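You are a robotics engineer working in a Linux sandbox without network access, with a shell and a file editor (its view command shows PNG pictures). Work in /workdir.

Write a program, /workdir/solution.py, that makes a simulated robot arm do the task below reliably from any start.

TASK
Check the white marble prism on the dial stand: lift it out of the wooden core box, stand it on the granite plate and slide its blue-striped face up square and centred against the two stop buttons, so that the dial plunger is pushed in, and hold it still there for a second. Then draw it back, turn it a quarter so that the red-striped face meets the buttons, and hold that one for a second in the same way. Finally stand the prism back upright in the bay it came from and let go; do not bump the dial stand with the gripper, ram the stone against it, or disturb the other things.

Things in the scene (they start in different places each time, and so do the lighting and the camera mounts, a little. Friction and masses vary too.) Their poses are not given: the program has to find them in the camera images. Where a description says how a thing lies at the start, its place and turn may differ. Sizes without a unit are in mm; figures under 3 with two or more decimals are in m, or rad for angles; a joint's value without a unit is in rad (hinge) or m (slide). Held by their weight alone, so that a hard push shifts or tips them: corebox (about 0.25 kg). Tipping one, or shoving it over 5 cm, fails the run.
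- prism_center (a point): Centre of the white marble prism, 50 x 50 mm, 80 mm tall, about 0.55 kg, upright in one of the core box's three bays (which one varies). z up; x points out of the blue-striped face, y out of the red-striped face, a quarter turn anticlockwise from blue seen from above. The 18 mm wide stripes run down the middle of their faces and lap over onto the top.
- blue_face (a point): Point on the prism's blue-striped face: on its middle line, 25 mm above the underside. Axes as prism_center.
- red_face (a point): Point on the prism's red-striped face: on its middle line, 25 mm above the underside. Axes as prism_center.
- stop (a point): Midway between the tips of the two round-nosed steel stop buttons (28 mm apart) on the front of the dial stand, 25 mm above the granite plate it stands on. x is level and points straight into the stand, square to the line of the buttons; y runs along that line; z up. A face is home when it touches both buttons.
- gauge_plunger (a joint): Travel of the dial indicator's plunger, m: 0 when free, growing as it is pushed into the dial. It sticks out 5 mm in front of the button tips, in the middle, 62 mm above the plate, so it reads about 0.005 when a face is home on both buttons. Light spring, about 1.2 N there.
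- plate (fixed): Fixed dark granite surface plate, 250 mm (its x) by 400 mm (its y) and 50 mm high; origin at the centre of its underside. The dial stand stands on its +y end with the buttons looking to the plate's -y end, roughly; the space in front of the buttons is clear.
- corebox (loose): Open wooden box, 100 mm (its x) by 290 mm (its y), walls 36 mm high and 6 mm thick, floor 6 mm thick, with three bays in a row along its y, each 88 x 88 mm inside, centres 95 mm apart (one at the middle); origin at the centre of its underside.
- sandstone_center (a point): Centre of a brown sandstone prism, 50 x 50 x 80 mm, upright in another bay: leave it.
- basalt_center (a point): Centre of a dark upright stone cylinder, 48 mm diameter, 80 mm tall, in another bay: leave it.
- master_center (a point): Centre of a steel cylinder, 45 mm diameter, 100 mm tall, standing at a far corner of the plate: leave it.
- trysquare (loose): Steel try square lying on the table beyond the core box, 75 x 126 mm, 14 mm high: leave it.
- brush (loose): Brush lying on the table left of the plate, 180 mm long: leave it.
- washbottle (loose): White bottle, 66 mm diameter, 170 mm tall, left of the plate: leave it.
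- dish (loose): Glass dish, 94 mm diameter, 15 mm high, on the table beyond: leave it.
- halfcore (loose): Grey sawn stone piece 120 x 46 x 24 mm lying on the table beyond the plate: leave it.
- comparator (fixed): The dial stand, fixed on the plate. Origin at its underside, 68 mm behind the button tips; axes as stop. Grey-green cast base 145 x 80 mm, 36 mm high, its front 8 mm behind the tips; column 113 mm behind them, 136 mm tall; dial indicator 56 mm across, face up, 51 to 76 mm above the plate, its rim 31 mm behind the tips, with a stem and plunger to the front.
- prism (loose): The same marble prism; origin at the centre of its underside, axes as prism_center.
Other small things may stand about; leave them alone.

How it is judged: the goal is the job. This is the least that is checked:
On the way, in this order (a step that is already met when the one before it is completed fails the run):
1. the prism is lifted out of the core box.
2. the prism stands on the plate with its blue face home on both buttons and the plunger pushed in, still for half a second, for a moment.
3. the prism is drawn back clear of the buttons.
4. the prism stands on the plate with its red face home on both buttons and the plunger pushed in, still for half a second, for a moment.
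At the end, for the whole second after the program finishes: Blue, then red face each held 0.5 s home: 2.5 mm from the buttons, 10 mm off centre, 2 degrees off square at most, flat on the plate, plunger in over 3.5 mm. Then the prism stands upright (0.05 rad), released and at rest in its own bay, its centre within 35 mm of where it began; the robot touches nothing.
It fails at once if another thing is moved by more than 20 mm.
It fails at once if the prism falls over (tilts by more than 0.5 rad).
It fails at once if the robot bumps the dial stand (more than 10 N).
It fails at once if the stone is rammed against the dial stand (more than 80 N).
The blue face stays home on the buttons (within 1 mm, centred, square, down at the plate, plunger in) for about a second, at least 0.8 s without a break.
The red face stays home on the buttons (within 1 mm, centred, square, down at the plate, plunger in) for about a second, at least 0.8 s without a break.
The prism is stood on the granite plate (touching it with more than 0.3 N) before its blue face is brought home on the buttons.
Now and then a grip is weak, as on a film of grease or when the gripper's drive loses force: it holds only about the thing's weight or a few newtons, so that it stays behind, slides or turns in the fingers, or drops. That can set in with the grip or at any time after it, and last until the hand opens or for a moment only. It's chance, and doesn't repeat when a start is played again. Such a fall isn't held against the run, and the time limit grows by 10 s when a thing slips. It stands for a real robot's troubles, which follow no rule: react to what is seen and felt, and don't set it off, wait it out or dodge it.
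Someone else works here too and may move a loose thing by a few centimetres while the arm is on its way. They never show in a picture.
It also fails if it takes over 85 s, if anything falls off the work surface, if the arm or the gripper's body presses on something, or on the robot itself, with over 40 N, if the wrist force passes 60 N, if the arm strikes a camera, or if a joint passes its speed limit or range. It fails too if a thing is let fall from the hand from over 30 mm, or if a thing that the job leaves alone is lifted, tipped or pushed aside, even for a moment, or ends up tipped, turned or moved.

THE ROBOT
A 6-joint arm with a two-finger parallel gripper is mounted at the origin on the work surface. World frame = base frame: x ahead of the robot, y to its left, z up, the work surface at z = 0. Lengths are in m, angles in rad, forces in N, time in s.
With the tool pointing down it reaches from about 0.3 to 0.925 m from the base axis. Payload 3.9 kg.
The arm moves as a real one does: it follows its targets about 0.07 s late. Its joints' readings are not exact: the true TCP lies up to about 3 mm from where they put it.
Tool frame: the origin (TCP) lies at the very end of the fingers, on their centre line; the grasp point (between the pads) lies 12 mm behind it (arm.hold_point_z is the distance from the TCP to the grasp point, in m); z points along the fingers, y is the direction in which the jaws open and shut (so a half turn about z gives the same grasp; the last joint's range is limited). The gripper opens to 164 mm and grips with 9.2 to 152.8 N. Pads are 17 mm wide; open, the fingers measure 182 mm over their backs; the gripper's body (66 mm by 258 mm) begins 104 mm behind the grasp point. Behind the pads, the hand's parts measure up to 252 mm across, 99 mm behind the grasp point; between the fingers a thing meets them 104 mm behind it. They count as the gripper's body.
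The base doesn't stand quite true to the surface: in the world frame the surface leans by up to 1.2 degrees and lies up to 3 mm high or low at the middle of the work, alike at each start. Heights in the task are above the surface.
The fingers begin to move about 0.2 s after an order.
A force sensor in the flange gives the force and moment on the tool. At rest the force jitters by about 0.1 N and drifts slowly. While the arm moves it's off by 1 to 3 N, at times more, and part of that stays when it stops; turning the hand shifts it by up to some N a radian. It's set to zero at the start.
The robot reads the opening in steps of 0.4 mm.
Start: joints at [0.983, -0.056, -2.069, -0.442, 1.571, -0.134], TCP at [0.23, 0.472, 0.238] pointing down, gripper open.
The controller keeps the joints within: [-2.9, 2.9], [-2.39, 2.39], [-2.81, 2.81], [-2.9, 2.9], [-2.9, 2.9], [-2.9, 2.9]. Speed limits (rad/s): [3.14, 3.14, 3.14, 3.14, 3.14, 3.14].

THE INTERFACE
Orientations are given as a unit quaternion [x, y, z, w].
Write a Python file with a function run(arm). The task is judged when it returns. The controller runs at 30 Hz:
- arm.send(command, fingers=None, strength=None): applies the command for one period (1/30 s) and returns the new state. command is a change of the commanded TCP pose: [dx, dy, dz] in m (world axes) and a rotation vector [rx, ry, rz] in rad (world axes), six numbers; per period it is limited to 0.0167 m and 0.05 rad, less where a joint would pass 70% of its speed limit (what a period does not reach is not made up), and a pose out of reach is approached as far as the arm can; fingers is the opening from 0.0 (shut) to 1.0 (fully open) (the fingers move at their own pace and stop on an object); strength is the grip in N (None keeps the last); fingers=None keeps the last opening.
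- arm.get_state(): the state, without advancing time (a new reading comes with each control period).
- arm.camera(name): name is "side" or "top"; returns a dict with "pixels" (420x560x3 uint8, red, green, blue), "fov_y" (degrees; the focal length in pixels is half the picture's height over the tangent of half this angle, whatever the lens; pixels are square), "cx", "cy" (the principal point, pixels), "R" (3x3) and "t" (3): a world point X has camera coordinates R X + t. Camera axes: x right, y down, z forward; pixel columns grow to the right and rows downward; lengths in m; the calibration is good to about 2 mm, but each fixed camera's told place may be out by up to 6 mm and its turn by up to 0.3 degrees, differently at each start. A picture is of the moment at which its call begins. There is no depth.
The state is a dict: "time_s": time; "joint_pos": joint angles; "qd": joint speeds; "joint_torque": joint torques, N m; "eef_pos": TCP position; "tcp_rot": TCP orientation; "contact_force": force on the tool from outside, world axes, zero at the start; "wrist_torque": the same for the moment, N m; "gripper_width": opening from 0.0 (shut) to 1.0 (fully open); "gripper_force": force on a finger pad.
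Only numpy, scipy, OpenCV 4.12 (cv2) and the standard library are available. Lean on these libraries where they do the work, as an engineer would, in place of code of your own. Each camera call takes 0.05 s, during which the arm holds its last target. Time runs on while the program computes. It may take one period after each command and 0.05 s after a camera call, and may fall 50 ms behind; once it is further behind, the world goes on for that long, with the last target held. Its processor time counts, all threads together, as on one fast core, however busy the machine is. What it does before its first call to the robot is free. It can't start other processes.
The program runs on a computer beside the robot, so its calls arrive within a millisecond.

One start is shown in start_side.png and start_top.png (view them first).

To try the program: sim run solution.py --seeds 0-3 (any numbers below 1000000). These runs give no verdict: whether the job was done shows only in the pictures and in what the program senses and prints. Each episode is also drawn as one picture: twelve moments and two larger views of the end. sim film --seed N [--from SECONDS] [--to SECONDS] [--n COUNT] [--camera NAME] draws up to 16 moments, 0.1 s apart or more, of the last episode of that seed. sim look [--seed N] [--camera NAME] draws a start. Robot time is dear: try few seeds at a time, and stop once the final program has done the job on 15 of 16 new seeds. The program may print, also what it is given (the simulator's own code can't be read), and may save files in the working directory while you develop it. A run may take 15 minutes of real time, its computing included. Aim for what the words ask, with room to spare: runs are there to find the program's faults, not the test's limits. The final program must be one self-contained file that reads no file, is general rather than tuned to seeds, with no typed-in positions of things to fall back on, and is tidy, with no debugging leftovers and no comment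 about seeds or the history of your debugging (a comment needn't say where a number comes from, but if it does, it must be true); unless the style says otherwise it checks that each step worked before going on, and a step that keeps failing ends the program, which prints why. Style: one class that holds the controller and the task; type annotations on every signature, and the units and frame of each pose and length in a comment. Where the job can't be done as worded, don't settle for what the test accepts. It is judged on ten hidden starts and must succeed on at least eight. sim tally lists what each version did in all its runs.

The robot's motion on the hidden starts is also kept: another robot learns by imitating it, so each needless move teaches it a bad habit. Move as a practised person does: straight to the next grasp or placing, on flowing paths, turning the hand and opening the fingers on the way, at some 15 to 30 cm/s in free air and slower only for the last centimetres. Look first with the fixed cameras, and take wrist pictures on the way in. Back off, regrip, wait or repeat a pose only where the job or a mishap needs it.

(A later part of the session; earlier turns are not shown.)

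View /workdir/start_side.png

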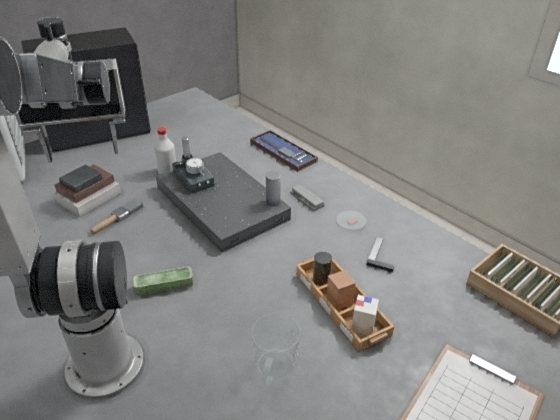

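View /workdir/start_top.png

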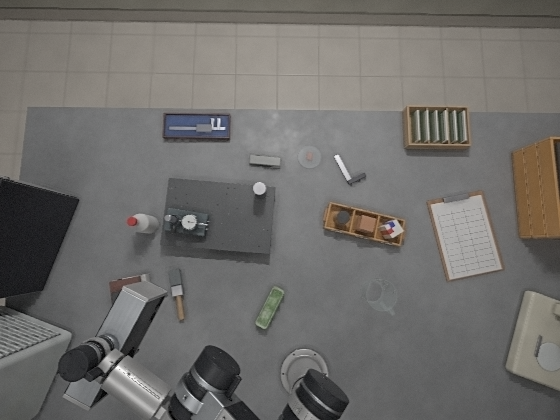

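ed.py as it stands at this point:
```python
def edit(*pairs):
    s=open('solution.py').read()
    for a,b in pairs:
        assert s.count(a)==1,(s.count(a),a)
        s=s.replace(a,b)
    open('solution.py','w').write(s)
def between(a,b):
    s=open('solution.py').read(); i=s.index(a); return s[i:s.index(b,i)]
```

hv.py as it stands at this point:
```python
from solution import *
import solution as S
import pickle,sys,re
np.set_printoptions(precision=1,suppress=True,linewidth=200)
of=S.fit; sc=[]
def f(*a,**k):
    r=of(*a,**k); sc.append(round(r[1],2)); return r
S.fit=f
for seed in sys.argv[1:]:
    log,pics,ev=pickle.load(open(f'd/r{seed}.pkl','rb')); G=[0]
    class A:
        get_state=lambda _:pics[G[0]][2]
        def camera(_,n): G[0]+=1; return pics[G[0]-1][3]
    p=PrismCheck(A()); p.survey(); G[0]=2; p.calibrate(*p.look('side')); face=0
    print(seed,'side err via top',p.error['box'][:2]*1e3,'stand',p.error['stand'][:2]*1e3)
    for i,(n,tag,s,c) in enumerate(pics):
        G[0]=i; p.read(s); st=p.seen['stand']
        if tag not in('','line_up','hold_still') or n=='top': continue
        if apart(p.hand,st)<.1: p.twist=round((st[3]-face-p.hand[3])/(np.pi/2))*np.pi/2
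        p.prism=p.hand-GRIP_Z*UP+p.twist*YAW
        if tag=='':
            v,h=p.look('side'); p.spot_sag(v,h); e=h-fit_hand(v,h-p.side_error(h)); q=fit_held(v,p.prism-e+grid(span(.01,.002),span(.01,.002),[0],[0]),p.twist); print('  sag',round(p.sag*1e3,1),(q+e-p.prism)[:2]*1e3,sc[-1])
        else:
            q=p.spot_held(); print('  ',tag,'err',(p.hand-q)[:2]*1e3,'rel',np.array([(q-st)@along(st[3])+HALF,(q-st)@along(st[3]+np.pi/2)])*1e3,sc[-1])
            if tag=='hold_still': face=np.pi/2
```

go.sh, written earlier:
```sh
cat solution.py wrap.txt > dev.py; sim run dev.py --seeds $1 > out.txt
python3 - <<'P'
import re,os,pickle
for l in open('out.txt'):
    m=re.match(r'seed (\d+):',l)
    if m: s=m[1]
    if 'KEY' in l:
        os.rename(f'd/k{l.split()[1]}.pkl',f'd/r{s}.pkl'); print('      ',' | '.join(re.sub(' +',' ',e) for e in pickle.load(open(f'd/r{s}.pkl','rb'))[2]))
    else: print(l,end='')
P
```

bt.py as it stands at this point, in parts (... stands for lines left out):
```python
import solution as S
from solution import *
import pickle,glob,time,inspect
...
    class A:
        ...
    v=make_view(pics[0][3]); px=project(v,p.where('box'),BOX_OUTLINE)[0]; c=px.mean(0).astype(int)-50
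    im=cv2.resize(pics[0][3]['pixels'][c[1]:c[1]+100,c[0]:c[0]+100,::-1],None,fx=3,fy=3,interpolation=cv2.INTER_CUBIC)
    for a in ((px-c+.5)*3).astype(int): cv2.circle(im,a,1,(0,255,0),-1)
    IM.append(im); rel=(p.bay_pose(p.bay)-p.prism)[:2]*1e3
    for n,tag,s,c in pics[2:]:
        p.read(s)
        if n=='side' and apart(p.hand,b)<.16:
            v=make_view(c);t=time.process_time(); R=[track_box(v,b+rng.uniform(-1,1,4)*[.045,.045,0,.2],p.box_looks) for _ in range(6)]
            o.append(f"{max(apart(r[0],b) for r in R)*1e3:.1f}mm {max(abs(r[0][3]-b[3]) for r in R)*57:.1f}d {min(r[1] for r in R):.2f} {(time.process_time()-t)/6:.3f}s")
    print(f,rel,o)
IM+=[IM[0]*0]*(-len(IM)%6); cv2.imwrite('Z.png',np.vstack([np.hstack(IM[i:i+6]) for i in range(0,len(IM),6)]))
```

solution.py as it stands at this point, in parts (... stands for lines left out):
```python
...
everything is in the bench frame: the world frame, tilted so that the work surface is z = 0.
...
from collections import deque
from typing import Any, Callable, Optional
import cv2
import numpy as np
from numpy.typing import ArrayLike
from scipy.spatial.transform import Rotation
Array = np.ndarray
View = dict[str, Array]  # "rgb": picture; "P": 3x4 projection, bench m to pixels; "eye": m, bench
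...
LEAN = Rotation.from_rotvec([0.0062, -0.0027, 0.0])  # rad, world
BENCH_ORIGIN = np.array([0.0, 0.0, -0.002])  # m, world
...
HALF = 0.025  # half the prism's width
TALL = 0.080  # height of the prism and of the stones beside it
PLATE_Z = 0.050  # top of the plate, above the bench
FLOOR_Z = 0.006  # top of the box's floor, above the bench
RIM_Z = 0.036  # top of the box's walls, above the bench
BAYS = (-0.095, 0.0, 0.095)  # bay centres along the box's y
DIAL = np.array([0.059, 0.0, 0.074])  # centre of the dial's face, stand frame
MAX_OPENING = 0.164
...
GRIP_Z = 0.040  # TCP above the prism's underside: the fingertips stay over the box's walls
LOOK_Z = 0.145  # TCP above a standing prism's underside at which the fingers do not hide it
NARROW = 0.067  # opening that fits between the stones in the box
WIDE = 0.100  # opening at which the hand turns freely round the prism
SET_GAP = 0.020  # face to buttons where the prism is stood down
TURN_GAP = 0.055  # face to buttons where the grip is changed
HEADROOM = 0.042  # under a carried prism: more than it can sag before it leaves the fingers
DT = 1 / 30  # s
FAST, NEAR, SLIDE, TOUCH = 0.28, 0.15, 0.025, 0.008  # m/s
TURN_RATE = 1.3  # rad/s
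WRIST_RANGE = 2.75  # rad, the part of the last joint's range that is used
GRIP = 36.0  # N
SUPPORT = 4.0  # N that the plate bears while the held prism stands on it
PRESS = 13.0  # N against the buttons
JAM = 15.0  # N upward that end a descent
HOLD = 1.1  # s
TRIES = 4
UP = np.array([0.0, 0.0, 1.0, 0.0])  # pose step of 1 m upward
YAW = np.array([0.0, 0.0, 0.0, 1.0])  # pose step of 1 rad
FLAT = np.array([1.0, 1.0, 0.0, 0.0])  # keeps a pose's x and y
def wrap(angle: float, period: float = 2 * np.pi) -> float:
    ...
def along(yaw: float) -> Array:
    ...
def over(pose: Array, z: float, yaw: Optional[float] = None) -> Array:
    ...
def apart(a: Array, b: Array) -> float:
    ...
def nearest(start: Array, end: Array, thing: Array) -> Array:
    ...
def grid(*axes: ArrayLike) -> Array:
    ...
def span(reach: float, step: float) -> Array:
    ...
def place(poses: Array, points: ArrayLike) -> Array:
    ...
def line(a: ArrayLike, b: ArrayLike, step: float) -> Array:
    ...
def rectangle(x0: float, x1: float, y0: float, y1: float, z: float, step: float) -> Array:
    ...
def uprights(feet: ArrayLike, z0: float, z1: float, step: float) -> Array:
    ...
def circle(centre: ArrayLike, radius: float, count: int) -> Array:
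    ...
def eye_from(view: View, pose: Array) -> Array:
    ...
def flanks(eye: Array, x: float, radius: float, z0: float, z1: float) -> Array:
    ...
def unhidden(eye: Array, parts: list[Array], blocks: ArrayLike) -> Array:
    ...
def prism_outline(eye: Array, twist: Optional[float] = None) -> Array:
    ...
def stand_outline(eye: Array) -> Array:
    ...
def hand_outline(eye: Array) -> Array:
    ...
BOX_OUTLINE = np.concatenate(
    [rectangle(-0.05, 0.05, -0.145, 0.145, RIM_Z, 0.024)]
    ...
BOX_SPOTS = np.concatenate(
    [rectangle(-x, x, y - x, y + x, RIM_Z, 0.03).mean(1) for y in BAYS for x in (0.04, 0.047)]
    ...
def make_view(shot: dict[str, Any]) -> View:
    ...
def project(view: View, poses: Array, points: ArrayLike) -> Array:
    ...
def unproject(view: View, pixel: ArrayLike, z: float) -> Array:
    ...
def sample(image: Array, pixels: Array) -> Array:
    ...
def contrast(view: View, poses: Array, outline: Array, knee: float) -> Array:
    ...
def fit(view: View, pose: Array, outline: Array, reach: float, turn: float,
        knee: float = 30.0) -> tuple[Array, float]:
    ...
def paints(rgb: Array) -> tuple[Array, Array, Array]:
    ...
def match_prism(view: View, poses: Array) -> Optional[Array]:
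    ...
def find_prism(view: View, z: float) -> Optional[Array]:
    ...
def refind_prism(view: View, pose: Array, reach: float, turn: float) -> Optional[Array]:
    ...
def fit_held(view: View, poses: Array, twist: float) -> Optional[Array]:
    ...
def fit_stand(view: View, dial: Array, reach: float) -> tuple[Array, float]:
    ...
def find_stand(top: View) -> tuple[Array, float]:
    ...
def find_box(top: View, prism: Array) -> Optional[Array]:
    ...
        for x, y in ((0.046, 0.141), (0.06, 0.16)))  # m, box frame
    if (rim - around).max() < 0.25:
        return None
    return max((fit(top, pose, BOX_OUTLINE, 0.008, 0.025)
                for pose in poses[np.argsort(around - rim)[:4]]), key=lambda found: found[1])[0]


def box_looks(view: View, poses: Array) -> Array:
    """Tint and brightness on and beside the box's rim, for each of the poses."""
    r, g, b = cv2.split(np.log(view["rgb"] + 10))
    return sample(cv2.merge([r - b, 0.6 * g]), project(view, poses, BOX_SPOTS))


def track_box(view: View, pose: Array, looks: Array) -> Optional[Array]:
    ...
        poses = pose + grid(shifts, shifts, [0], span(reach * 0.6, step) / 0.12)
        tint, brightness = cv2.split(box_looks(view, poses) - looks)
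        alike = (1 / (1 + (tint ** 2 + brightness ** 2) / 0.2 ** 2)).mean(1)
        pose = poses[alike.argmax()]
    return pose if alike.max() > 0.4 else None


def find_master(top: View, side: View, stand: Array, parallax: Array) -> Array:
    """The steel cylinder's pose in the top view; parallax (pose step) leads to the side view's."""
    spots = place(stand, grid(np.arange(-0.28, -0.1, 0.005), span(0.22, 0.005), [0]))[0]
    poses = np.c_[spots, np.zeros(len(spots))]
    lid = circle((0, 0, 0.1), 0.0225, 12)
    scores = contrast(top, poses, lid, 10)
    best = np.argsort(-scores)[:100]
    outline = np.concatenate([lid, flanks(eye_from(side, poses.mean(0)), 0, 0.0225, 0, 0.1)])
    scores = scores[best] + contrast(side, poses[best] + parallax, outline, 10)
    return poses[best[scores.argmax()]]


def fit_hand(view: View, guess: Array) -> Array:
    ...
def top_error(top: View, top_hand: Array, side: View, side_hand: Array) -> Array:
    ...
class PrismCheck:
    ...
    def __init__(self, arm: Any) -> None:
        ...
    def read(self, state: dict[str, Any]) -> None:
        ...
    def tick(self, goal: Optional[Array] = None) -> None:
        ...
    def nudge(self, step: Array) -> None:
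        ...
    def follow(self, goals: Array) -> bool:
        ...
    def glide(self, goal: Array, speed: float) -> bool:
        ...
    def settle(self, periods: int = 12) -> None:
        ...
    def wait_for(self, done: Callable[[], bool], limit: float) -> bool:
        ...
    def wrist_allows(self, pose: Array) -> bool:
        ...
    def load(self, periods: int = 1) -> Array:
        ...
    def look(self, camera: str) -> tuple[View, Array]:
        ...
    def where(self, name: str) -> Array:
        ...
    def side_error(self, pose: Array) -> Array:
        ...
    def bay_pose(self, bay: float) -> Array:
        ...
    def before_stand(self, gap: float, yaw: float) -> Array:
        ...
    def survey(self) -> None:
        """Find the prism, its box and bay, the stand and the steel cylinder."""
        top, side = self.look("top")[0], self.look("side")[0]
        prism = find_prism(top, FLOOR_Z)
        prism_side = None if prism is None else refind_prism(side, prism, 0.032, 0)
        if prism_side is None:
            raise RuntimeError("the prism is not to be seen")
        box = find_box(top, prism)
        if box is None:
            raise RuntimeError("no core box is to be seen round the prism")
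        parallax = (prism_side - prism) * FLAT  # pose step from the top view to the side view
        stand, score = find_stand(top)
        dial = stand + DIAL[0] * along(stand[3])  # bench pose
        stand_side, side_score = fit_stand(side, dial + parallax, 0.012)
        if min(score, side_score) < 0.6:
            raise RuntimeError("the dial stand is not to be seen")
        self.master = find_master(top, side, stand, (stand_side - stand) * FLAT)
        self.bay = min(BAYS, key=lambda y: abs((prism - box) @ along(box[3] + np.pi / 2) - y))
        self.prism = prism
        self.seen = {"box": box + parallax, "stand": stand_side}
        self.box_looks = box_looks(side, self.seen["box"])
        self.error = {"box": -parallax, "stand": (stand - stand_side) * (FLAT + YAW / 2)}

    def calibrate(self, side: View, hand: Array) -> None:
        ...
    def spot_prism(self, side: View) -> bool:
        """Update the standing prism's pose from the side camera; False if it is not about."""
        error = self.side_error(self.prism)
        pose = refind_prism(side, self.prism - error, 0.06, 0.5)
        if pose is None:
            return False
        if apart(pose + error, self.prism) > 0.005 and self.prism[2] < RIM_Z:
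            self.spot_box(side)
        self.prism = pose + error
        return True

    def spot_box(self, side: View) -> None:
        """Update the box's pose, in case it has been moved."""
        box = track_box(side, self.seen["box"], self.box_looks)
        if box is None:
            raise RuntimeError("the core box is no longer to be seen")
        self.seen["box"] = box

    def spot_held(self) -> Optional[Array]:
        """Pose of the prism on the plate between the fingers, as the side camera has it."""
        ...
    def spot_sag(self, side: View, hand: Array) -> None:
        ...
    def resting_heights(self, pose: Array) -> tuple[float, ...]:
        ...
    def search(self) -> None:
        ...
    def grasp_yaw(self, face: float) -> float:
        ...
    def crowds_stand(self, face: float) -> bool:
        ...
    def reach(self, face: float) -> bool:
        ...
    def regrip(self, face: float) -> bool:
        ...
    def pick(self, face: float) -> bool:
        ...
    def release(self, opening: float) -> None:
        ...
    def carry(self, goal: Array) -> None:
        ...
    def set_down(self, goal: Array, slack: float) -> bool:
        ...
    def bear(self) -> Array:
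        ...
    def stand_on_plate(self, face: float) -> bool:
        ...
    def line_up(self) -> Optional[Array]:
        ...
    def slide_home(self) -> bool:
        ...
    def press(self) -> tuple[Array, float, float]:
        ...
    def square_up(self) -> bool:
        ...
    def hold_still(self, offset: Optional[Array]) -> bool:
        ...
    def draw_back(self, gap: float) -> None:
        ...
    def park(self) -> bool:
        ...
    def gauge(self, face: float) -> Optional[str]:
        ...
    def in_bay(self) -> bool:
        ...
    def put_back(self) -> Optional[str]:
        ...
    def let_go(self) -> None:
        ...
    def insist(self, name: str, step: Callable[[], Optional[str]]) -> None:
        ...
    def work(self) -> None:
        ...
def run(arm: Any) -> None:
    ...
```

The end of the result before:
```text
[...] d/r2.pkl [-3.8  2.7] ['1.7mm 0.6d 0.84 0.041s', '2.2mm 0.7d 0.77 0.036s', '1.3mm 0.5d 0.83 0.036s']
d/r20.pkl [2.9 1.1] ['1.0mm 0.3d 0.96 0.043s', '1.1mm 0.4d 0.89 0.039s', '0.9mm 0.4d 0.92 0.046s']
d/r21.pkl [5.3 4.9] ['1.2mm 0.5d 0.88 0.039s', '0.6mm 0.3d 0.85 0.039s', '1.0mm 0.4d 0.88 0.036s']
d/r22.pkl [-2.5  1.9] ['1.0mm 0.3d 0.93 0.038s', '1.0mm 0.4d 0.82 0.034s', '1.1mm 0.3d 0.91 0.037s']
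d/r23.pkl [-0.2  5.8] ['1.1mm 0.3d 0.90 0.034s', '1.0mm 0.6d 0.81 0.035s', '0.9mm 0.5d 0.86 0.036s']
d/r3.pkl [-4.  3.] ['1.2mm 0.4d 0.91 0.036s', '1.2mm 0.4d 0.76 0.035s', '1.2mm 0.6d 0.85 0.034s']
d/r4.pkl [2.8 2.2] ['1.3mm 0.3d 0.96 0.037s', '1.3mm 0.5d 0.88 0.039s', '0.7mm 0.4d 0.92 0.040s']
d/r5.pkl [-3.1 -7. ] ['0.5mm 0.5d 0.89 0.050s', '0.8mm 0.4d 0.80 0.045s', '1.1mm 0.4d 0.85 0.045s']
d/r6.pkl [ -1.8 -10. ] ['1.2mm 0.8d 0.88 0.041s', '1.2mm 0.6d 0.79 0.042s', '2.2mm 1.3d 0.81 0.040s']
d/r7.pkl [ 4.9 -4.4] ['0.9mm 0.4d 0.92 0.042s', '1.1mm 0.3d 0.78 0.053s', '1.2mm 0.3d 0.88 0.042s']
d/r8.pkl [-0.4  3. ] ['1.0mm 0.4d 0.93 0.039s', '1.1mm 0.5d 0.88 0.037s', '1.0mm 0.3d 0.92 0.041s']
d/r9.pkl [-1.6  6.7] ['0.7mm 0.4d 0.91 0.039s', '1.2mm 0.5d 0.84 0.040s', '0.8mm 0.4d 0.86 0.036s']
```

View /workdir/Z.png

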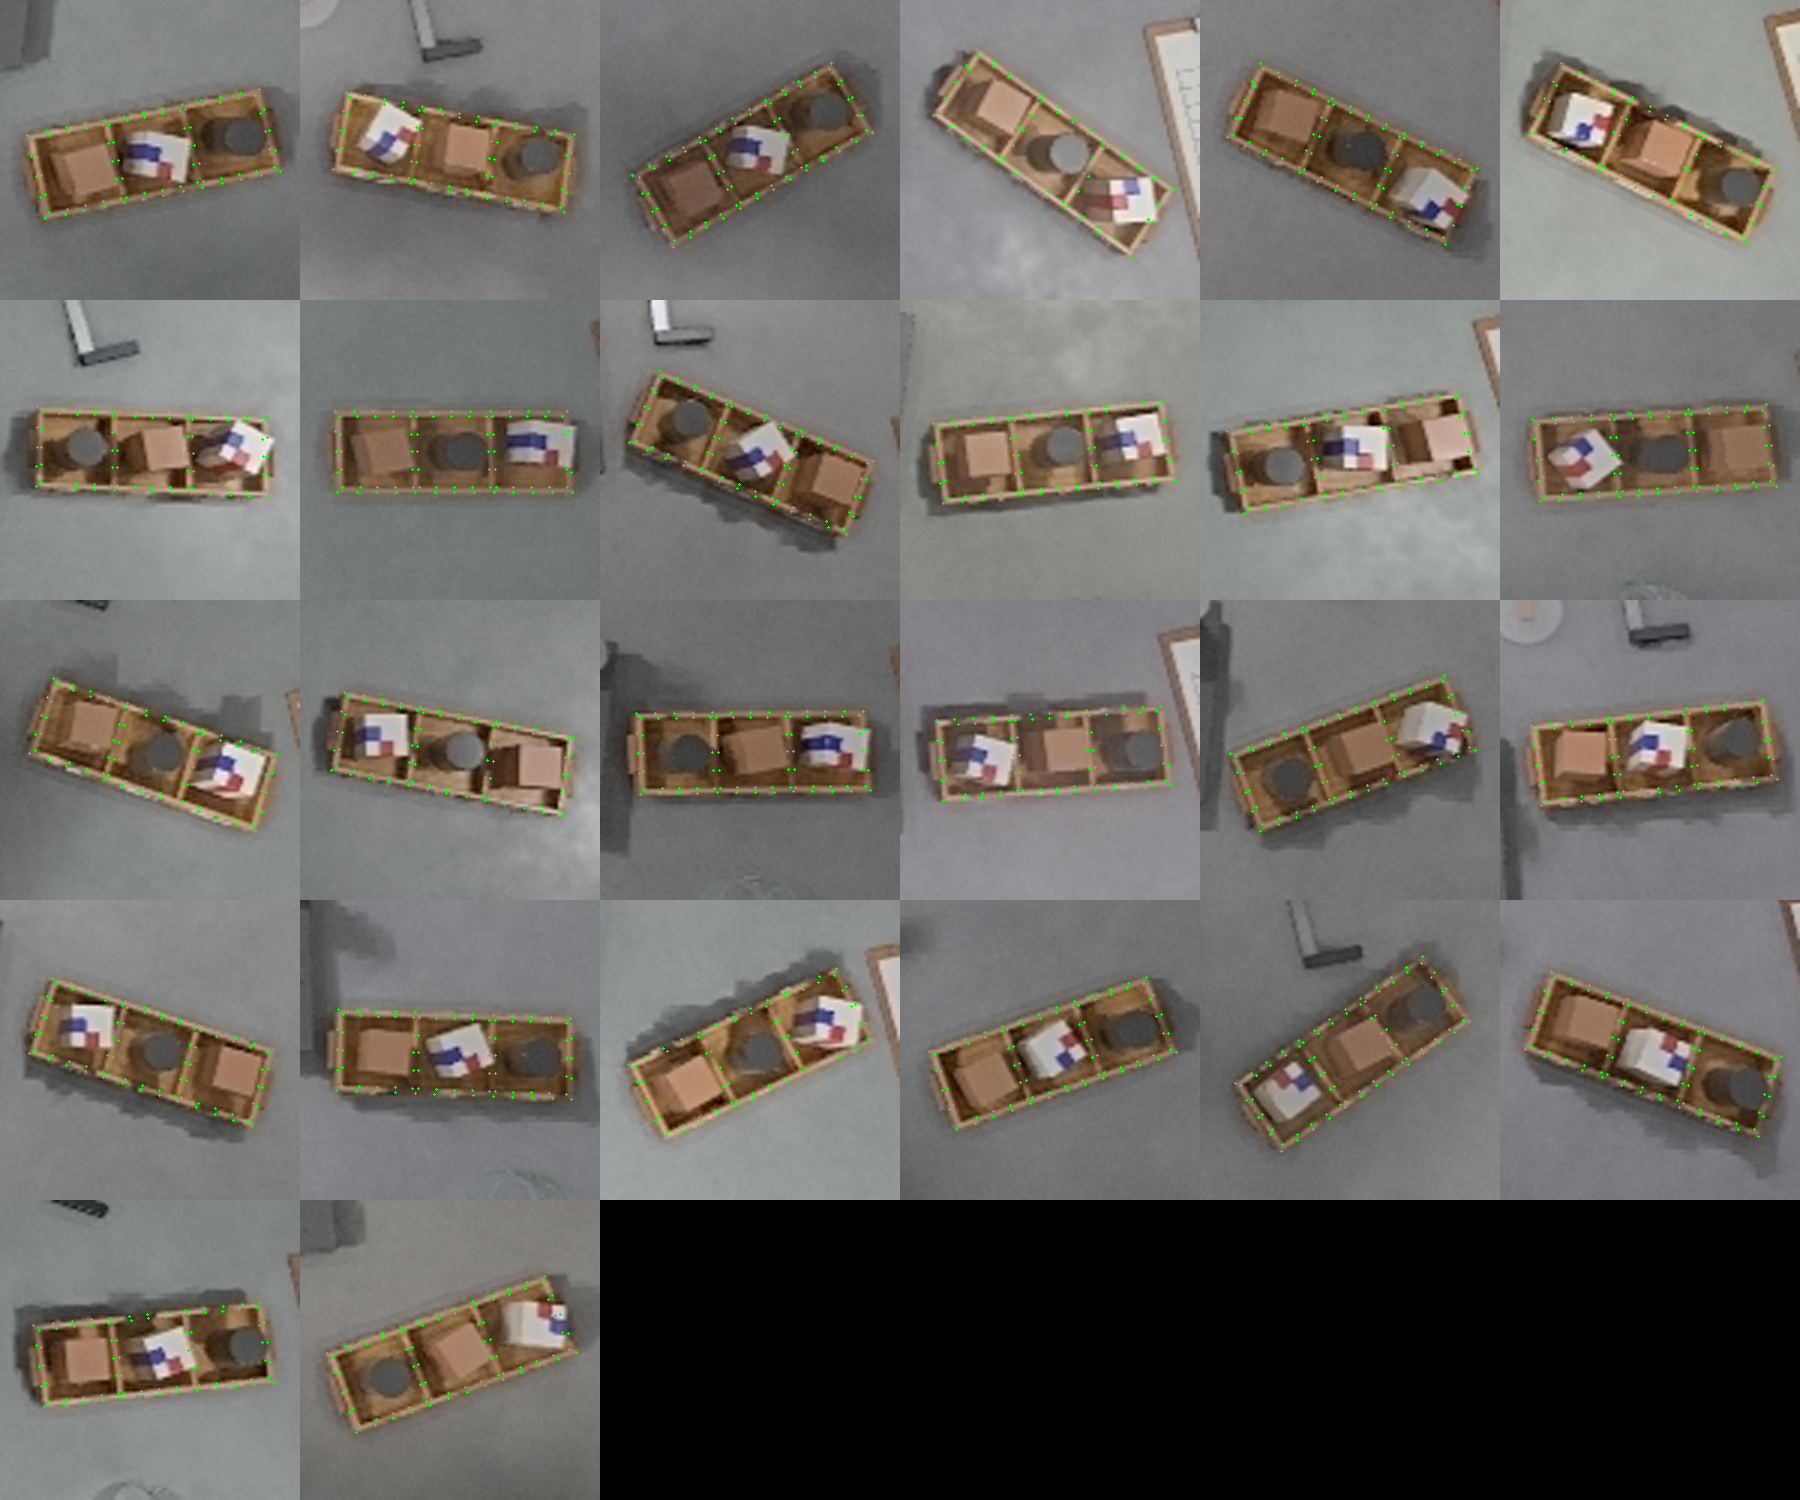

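```bash
cd /workdir; python3 - <<'E'
from ed import *
edit((between("def box_looks","def find_master"),'''def shades(view: View, prism: Array, hand: Array) -> Array:
    """Picture of tint and brightness; NaN where the prism or the hand (poses) is in front."""
    r, g, b = cv2.split(np.log(view["rgb"] + 10))
    picture = cv2.merge([r - b, 0.6 * g])
    for pose, x, y, heights in ((prism, 0.028, 0.028, (0, TALL)),  # m, each in its own frame
                                (hand, 0.013, 0.045, (0, 0.11)),
                                (hand, 0.036, 0.133, (0.11, 0.26))):
        corners = project(view, pose, grid([-x, x], [-y, y], heights))[0]
        cv2.fillConvexPoly(picture, cv2.convexHull(np.int32(corners.round())), (np.nan, np.nan))
    return picture


def track_box(view: View, picture: Array, pose: Array, looks: Array) -> Optional[Array]:
    """The box's pose near the given one at which BOX_SPOTS have those looks in the shades picture."""
    for reach, step in ((0.06, 0.006), (0.006, 0.0015)):  # m, of its middle and of its ends
        shifts = span(reach, step)
        poses = pose + grid(shifts, shifts, [0], span(reach * 0.5, step) / 0.12)
        tint, brightness = cv2.split(sample(picture, project(view, poses, BOX_SPOTS)) - looks)
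        alike = np.nanmean(1 / (1 + (tint ** 2 + brightness ** 2) / 0.2 ** 2), axis=1)
        pose = poses[alike.argmax()]
    return pose if alike.max() > 0.45 else None


'''.replace("The box's pose near the given one at which BOX_SPOTS have those looks in the shades picture.","The pose near the given one at which BOX_SPOTS have those looks in the shades picture.")),
('''    def spot_box(self, side: View) -> None:
        """Update the box's pose, in case it has been moved."""
        box = track_box(side, self''','''    def spot_box(self, side: View) -> None:
        """Update the box's pose from a fresh picture, in case it has been moved."""
        picture = shades(side, self.prism - self.error["box"], self.hand - self.error["box"])
        box = track_box(side, picture, self'''),
('''box_looks(side, self.seen["box"])''','''sample(shades(side, prism_side, self.hand),
                                project(side, self.seen["box"], BOX_SPOTS))'''),
('''        if apart(pose + error, self.prism) > 0.005 and self.prism[2] < RIM_Z:
            self.spot_box(side)
        self.prism = pose + error
''','''        before, self.prism = self.prism, pose + error
        if apart(before, self.prism) > 0.005 and self.prism[2] < RIM_Z:
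            self.spot_box(side)
'''))
s=open('bt.py').read().replace("> 0.4 ","> 0.45 ").replace("track_box(v,b+","track_box(v,shades(v,(p.hand-GRIP_Z*UP if tag=='' else over(p.hand,FLOOR_Z))-p.error['box'],p.hand-p.error['box']),b+").replace("range(6)]\n            o","range(12)]\n            o").replace("-t)/6","-t)/12")
open('bt.py','w').write(s)
E
OMP_NUM_THREADS=1 python3 bt.py
```

```text
d/r0.pkl [ 2.7 -0.7] ['1.4mm 0.7d 0.78 0.029s', '1.4mm 0.6d 0.76 0.032s', '1.1mm 0.8d 0.80 0.029s']
d/r1.pkl [-4.   8.5] ['1.1mm 0.8d 0.77 0.033s', '1.0mm 1.1d 0.72 0.026s', '1.5mm 1.1d 0.72 0.033s']
d/r10.pkl [-5.5  2.8] ['1.7mm 0.7d 0.73 0.029s', '1.3mm 0.6d 0.76 0.028s', '1.7mm 1.5d 0.76 0.029s']
d/r1001.pkl [ 2.4 -4.5] []
d/r1005.pkl [ 9.4 -2.3] ['1.2mm 0.7d 0.94 0.032s', '2.2mm 0.8d 0.87 0.027s', '2.4mm 0.8d 0.88 0.032s', '2.0mm 1.1d 0.87 0.026s']
d/r11.pkl [ 5.  -6.5] ['1.0mm 0.5d 0.98 0.029s', '1.1mm 0.4d 0.96 0.029s', '1.0mm 0.4d 0.97 0.030s']
d/r12.pkl [-4.8  4.1] ['1.0mm 0.6d 0.79 0.026s', '1.1mm 0.5d 0.75 0.026s', '1.0mm 0.5d 0.78 0.026s']
d/r13.pkl [-9.   7.9] ['1.4mm 0.8d 0.88 0.028s', '1.3mm 0.7d 0.86 0.029s', '1.4mm 0.8d 0.88 0.029s']
d/r14.pkl [1.  2.6] ['1.1mm 0.4d 0.92 0.030s', '0.6mm 0.4d 0.90 0.027s', '1.0mm 0.5d 0.92 0.029s']
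d/r15.pkl [-5.6 -2. ] ['1.5mm 0.8d 0.79 0.031s', '1.1mm 0.6d 0.78 0.028s', '1.0mm 0.5d 0.81 0.027s']
d/r16.pkl [-5.3 -0.5] ['1.0mm 0.3d 0.85 0.031s', '1.4mm 0.7d 0.80 0.028s', '0.7mm 0.4d 0.85 0.032s']
d/r17.pkl [2.1 5.6] ['0.8mm 0.5d 0.89 0.032s', '1.1mm 0.4d 0.86 0.034s', '0.9mm 1.7d 0.86 0.029s']
d/r18.pkl [-9.4 -5. ] ['1.5mm 0.8d 0.77 0.029s', '1.1mm 0.6d 0.77 0.034s', '1.2mm 0.7d 0.79 0.031s']
d/r19.pkl [-1.7  2.2] ['1.1mm 0.4d 0.94 0.033s', '1.1mm 0.5d 0.90 0.030s', '0.9mm 0.3d 0.93 0.033s']
d/r2.pkl [-3.8  2.7] ['1.9mm 0.6d 0.85 0.028s', '2.1mm 0.7d 0.83 0.027s', '1.1mm 0.5d 0.88 0.027s']
d/r20.pkl [2.9 1.1] ['1.1mm 0.5d 0.96 0.031s', '0.9mm 0.5d 0.96 0.030s', '0.8mm 0.5d 0.97 0.026s']
d/r21.pkl [5.3 4.9] ['1.0mm 0.6d 0.89 0.028s', '1.2mm 0.5d 0.90 0.025s', '1.1mm 0.3d 0.90 0.026s']
d/r22.pkl [-2.5  1.9] ['1.1mm 0.3d 0.92 0.029s', '1.0mm 0.3d 0.92 0.026s', '1.0mm 0.3d 0.93 0.029s']
d/r23.pkl [-0.2  5.8] ['1.0mm 0.4d 0.91 0.028s', '1.0mm 0.4d 0.89 0.032s', '0.9mm 0.5d 0.89 0.030s']
d/r3.pkl [-4.  3.] ['0.8mm 0.4d 0.92 0.026s', '1.3mm 0.5d 0.85 0.027s', '0.9mm 0.5d 0.89 0.029s']
d/r4.pkl [2.8 2.2] ['1.3mm 0.4d 0.97 0.029s', '1.3mm 0.4d 0.96 0.038s', '0.7mm 0.3d 0.97 0.032s']
d/r5.pkl [-3.1 -7. ] ['1.0mm 0.5d 0.88 0.036s', '1.0mm 0.4d 0.86 0.035s', '1.0mm 0.4d 0.91 0.040s']
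d/r6.pkl [ -1.8 -10. ] ['1.9mm 1.2d 0.88 0.032s', '1.7mm 1.1d 0.82 0.029s', '3.1mm 1.8d 0.85 0.030s']
d/r7.pkl [ 4.9 -4.4] ['1.1mm 0.4d 0.93 0.036s', '1.2mm 0.4d 0.92 0.032s', '0.9mm 0.4d 0.93 0.036s']
d/r8.pkl [-0.4  3. ] ['1.1mm 0.5d 0.98 0.030s', '0.9mm 0.4d 0.97 0.032s', '0.8mm 0.6d 0.98 0.028s']
d/r9.pkl [-1.6  6.7] ['0.9mm 0.6d 0.90 0.034s', '1.5mm 1.4d 0.87 0.028s', '1.0mm 0.9d 0.91 0.028s']
```

```bash
cd /workdir; awk 'length>100{print NR": "$0}' solution.py; echo "{21:'moved'}" > fault.txt; bash go.sh 21 | cut -c1-260; sim run solution.py --seeds 1001 | grep -v drawn; sim run solution.py --seeds 1005| grep -v drawn; sim run solution.py --seeds 2000-2007 | grep -v -e drawn -e printed; sim run solution.py --seeds 2008-2015 | grep -v -e drawn -e printed
python3 - <<'E'
import cv2,glob,numpy as np
I=[cv2.imread(glob.glob(f'pics/film_*_{s}.png')[0])[840:1110,760:1100] for s in range(2000,2016)]
cv2.imwrite('Z.png',cv2.resize(np.vstack([np.hstack(I[i:i+4]) for i in range(0,16,4)]),None,fx=1.35,fy=1.35,interpolation=cv2.INTER_CUBIC))
E
sim tally | tail -8
```

View /workdir/Z.png

```text
seed 21: ran (26.57 s)
  peaks (forces smoothed over 0.04 s; joint_speed as a share of its limit): {'wrist_N': 20.39, 'joint_speed': 0.44}
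  printed:
    11.2 s, blue face: done
    19.4 s, red face: done
    25.2 s, putting back: done
       0.1 survey  | 3.5 calibrate [ 564.9 -338.1 6. 172.2] d [-3.9 -5.1 0. 0. ] | 3.5 spot_box [-30. 25.5 0. -5.7] | 3.5 spot_prism True [ 534.9 -313.1 6. 161. ] d [-30. 25. 0. -11.2] | 4.9 pick True w 49.9 F 36.0 | 7.7 carry  | 7.7 spot_sag 0.0 | 9.0 set_dow
seed 21 drawn, picture: /workdir/pics/film_74_21.png
1 run
seed 1001: ran (27.2 s)
  peaks (forces smoothed over 0.04 s; joint_speed as a share of its limit): {'wrist_N': 12.09, 'joint_speed': 0.42}
  printed:
    11.8 s, blue face: done
    20.0 s, red face: done
    25.9 s, putting back: done
1 run
seed 1005: ran (27.55 s, 0.05 s of it while the program computed)
  peaks (forces smoothed over 0.04 s; joint_speed as a share of its limit): {'wrist_N': 16.72, 'joint_speed': 0.42}
  printed:
    11.8 s, blue face: done
    19.9 s, red face: done
    26.2 s, putting back: done
1 run
seed 2000: ran (25.27 s, 0.07 s of it while the program computed)
  peaks (forces smoothed over 0.04 s; joint_speed as a share of its limit): {'wrist_N': 13.98, 'joint_speed': 0.42}
    10.5 s, blue face: done
    18.9 s, red face: done
    23.9 s, putting back: done
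seed 2001: ran (29.45 s, 0.05 s of it while the program computed)
  peaks (forces smoothed over 0.04 s; joint_speed as a share of its limit): {'wrist_N': 14.3, 'joint_speed': 0.42}
    13.3 s, blue face: done
    21.5 s, red face: done
    28.1 s, putting back: done
seed 2002: ran (27.93 s)
  peaks (forces smoothed over 0.04 s; joint_speed as a share of its limit): {'wrist_N': 19.3, 'joint_speed': 0.42}
    12.2 s, blue face: done
    20.4 s, red face: done
    26.6 s, putting back: done
seed 2003: ran (27.77 s)
  peaks (forces smoothed over 0.04 s; joint_speed as a share of its limit): {'wrist_N': 17.24, 'joint_speed': 0.42}
    11.9 s, blue face: done
    20.1 s, red face: done
    26.4 s, putting back: done
seed 2004: ran (35.02 s, 0.05 s of it while the program computed)
  peaks (forces smoothed over 0.04 s; joint_speed as a share of its limit): {'wrist_N': 16.89, 'joint_speed': 0.42}
    13.1 s, blue face: done
    22.1 s, red face: done
    33.7 s, putting back: done
seed 2005: ran (25.16 s, 0.06 s of it while the program computed)
  peaks (forces smoothed over 0.04 s; joint_speed as a share of its limit): {'wrist_N': 12.32, 'joint_speed': 0.42}
    10.4 s, blue face: done
    18.6 s, red face: done
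    23.8 s, putting back: done
seed 2006: ran (25.05 s, 0.05 s of it while the program computed)
  peaks (forces smoothed over 0.04 s; joint_speed as a share of its limit): {'wrist_N': 14.71, 'joint_speed': 0.42}
    10.4 s, blue face: done
    18.6 s, red face: done
    23.7 s, putting back: done
seed 2007: ran (25.77 s, 0.07 s of it while the program computed)
  peaks (forces smoothed over 0.04 s; joint_speed as a share of its limit): {'wrist_N': 17.66, 'joint_speed': 0.42}
    10.8 s, blue face: done
    19.4 s, red face: done
    24.4 s, putting back: done
8 run
seed 2008: ran (29.97 s, 0.07 s of it while the program computed)
  peaks (forces smoothed over 0.04 s; joint_speed as a share of its limit): {'wrist_N': 15.65, 'joint_speed': 0.42}
    13.3 s, blue face: done
    21.9 s, red face: done
    28.6 s, putting back: done
seed 2009: ran (28.2 s, 0.07 s of it while the program computed)
  peaks (forces smoothed over 0.04 s; joint_speed as a share of its limit): {'wrist_N': 19.01, 'joint_speed': 0.43}
    12.5 s, blue face: done
    20.6 s, red face: done
    26.9 s, putting back: done
seed 2010: ran (27.23 s)
  peaks (forces smoothed over 0.04 s; joint_speed as a share of its limit): {'wrist_N': 16.24, 'joint_speed': 0.42}
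    11.7 s, blue face: done
    20.1 s, red face: done
    25.9 s, putting back: done
seed 2011: ran (27.33 s)
  peaks (forces smoothed over 0.04 s; joint_speed as a share of its limit): {'wrist_N': 12.33, 'joint_speed': 0.43}
    11.5 s, blue face: done
    20.1 s, red face: done
    26.0 s, putting back: done
seed 2012: ran (26.33 s)
  peaks (forces smoothed over 0.04 s; joint_speed as a share of its limit): {'wrist_N': 18.49, 'joint_speed': 0.42}
    11.1 s, blue face: done
    19.4 s, red face: done
    25.0 s, putting back: done
seed 2013: ran (27.89 s, 0.06 s of it while the program computed)
  peaks (forces smoothed over 0.04 s; joint_speed as a share of its limit): {'wrist_N': 12.62, 'joint_speed': 0.43}
    12.3 s, blue face: done
    20.5 s, red face: done
    26.5 s, putting back: done
seed 2014: ran (26.53 s)
  peaks (forces smoothed over 0.04 s; joint_speed as a share of its limit): {'wrist_N': 11.86, 'joint_speed': 0.42}
    11.2 s, blue face: done
    19.4 s, red face: done
    25.2 s, putting back: done
seed 2015: ran (26.4 s)
  peaks (forces smoothed over 0.04 s; joint_speed as a share of its limit): {'wrist_N': 14.53, 'joint_speed': 0.42}
    11.2 s, blue face: done
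    19.5 s, red face: done
    25.1 s, putting back: done
8 run
version 6, dev.py: 6 runs, on seeds 4-9; peak wrist force 16 N, highest fall 0 mm, largest shift of a thing to be left alone 11 mm
version 7, dev.py: 8 runs, on seeds 10-17; peak wrist force 23 N, highest fall 0 mm, largest shift of a thing to be left alone 11 mm
version 8, dev.py: 6 runs, on seeds 18-23; peak wrist force 61 N, highest fall 44 mm, largest shift of a thing to be left alone 297 mm
version 9, dev.py: 6 runs, on seeds 17-20,22-23; peak wrist force 53 N, highest fall 30 mm, largest shift of a thing to be left alone 11 mm
version 10, solution.py: 16 runs, on seeds 1000-1015; peak wrist force 42 N, highest fall 0 mm, largest shift of a thing to be left alone 18 mm
version 11, dev.py: 2 runs, on seeds 1001,1005; peak wrist force 42 N, highest fall 0 mm, largest shift of a thing to be left alone 9 mm
version 12, dev.py: 1 runs, on seeds 21; peak wrist force 20 N, highest fall 0 mm, largest shift of a thing to be left alone 11 mm
version 13, solution.py as it stands: 18 runs, on seeds 1001,1005,2000-2015; peak wrist force 19 N, highest fall 0 mm, largest shift of a thing to be left alone 14 mm
```

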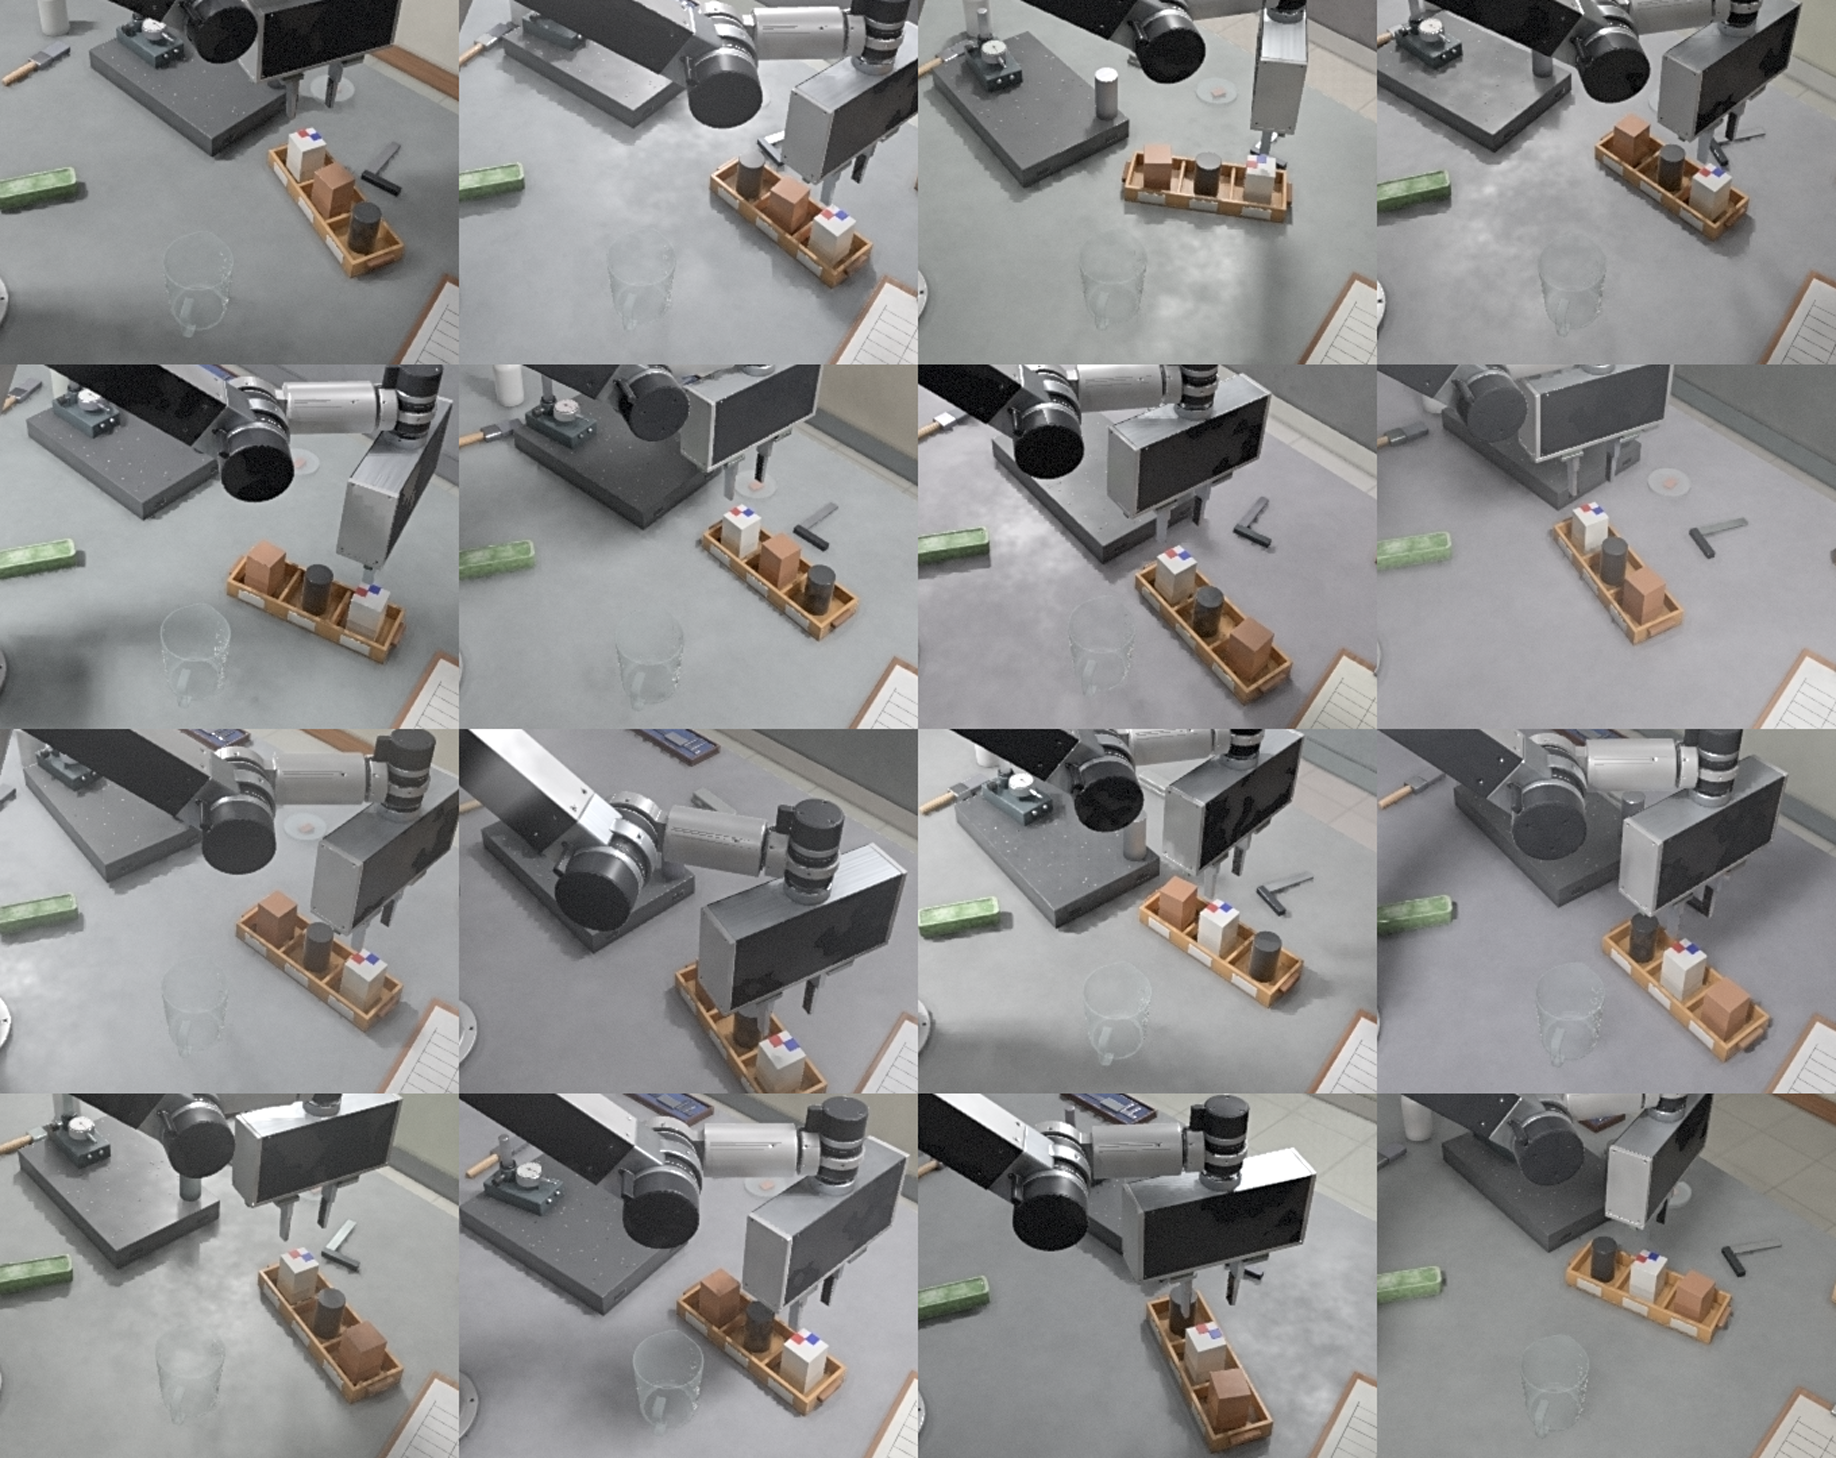

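```bash
cd /workdir; sim tally | head -6; echo "{}" > fault.txt; bash go.sh 2004; python3 hv.py 2004 2>&1 | tail -3; python3 - <<'E'
import pickle,numpy as np,cv2,re
I=[]
for s in (21,1005,2004):
    log,pics,ev=pickle.load(open(f'd/r{s}.pkl','rb'))
    g=lambda e:np.array(re.search(r'\[(.*?)\]',e)[1].split()[:2],float)
    print(s,'prism start->end mm',np.linalg.norm(g([e for e in ev if 'spot_prism' in e][0])-g(ev[-1])))
    I.append(np.clip(cv2.absdiff(pics[1][3]['pixels'],pics[-1][3]['pixels'])*3.,0,255).astype('u1'))
b=[p for p in pics if p[1]==''][1][3]['pixels']
I.append(cv2.resize(b[210:350,300:487,::-1],(560,420),interpolation=cv2.INTER_CUBIC))
cv2.imwrite('Z.png',cv2.resize(np.vstack([np.hstack(I[:2]),np.hstack(I[2:])]),None,fx=1.6,fy=1.6))
E
```

View /workdir/Z.png

```text
versions 1-1: 8 runs
version 2, cap.py: 16 runs, on seeds 8-23; peak wrist force 0 N, highest fall 0 mm, largest shift of a thing to be left alone 0 mm
version 3, ex1.py: 1 runs, on seeds 1; peak wrist force 38 N, highest fall 0 mm, largest shift of a thing to be left alone 0 mm
version 4, dev.py: 1 runs, on seeds 0; peak wrist force 12 N, highest fall 0 mm, largest shift of a thing to be left alone 7 mm
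version 5, dev.py: 3 runs, on seeds 1-3; peak wrist force 15 N, highest fall 0 mm, largest shift of a thing to be left alone 7 mm
version 6, dev.py: 6 runs, on seeds 4-9; peak wrist force 16 N, highest fall 0 mm, largest shift of a thing to be left alone 11 mm
seed 2004: ran (31.53 s)
  peaks (forces smoothed over 0.04 s; joint_speed as a share of its limit): {'wrist_N': 16.46, 'joint_speed': 0.42}
  printed:
    13.1 s, blue face: done
    22.0 s, red face: done
    30.2 s, putting back: done
       0.1 survey  | 3.8 calibrate [ 569.7 -372.1 6. 59.6] d [-1.8 -0.9 0. 0. ] | 3.8 spot_prism True [ 569.3 -372.6 6. 58.4] d [-0.4 -0.5 0. -1.1] | 5.2 pick True w 49.9 F 35.8 | 8.5 carry  | 8.5 spot_sag 0.0 | 9.8 set_down True [551.2 275.7 90.9 94.2] | 9.8 line_up [ 1.8 -2. 0. 0. ] | 10.9 slide_home True gap -0.5 yaw -0.01 | 12.0 square_up True gap -1.0 yaw -1.81 | 13.1 hold_still True [12.2 -3.1] | 14.2 set_down True [553.4 238.5 90.9 92.4] | 14.2 park True  | 16.6 pick True w 49.9 F 36.0 | 18.8 set_down True [552.1 273.8 90.1 -87.6] | 18.8 line_up [ 1. -1. 0. 0.] | 20.1 slide_home True gap -2.0 yaw 0.01 | 20.9 square_up True gap -2.6 yaw 1.04 | 22.0 hold_still True [11.8 0.6] | 25.3 carry  | 25.3 spot_sag 11.0 | 25.3 spot_box [0. 0. 0. 0.] | 28.8 set_down True [ 569.8 -371.2 45.8 -72.6] | 30.2 search [ 570.6 -371.9 6. 19.1] d [ 0.8 -0.6 0. 1.7]
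seed 2004 drawn, picture: /workdir/pics/film_93_2004.png
1 run
   line_up err [2.  3.9] rel [-17.    2.3] 0.82
   hold_still err [1.7 3.7] rel [1.4 0.6] 0.86
  sag 11.0 [-15.7   6.8] 0.5
21 prism start->end mm 10.056838469419732
1005 prism start->end mm 9.060905032059443
2004 prism start->end mm 1.4764823060234216
```

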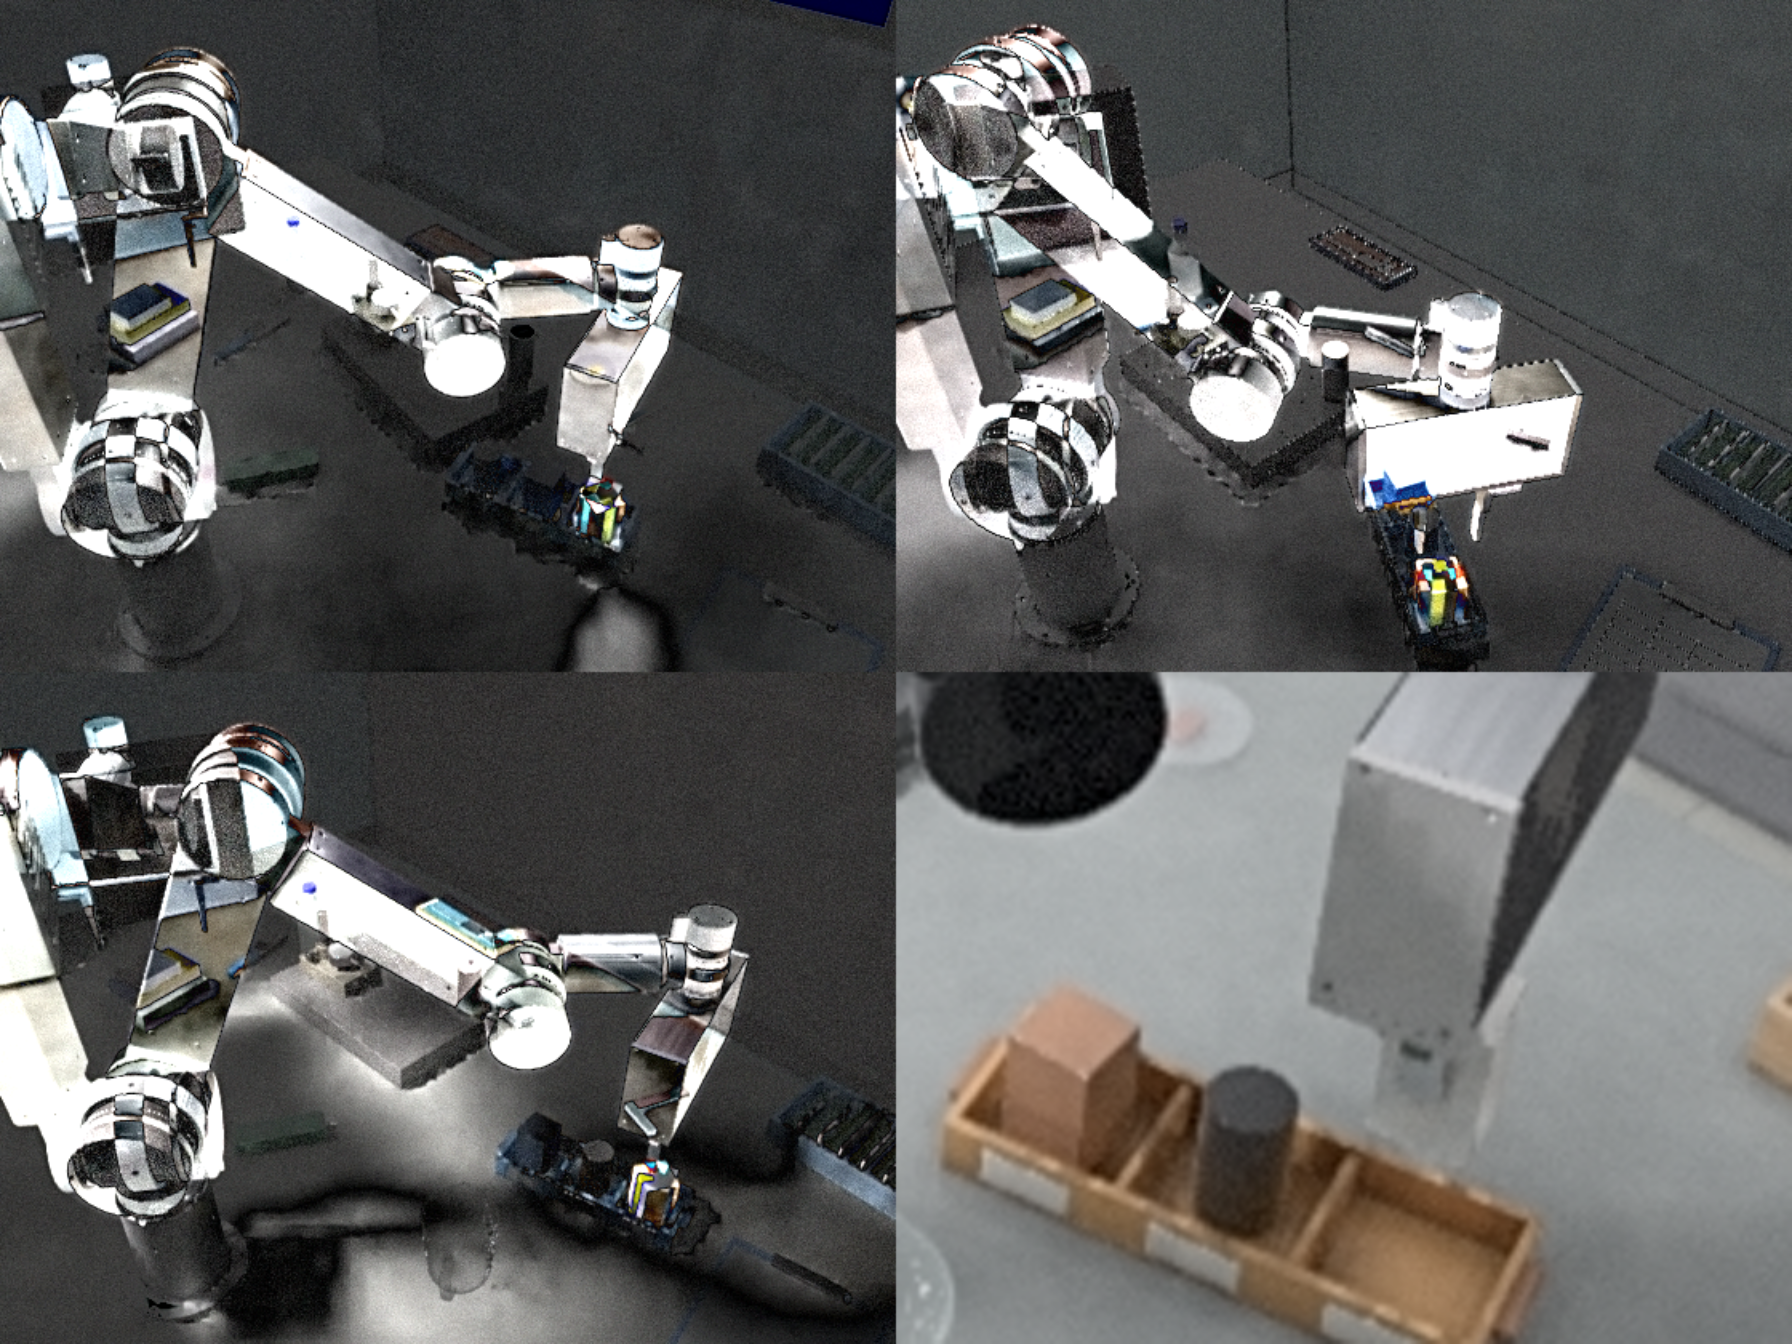

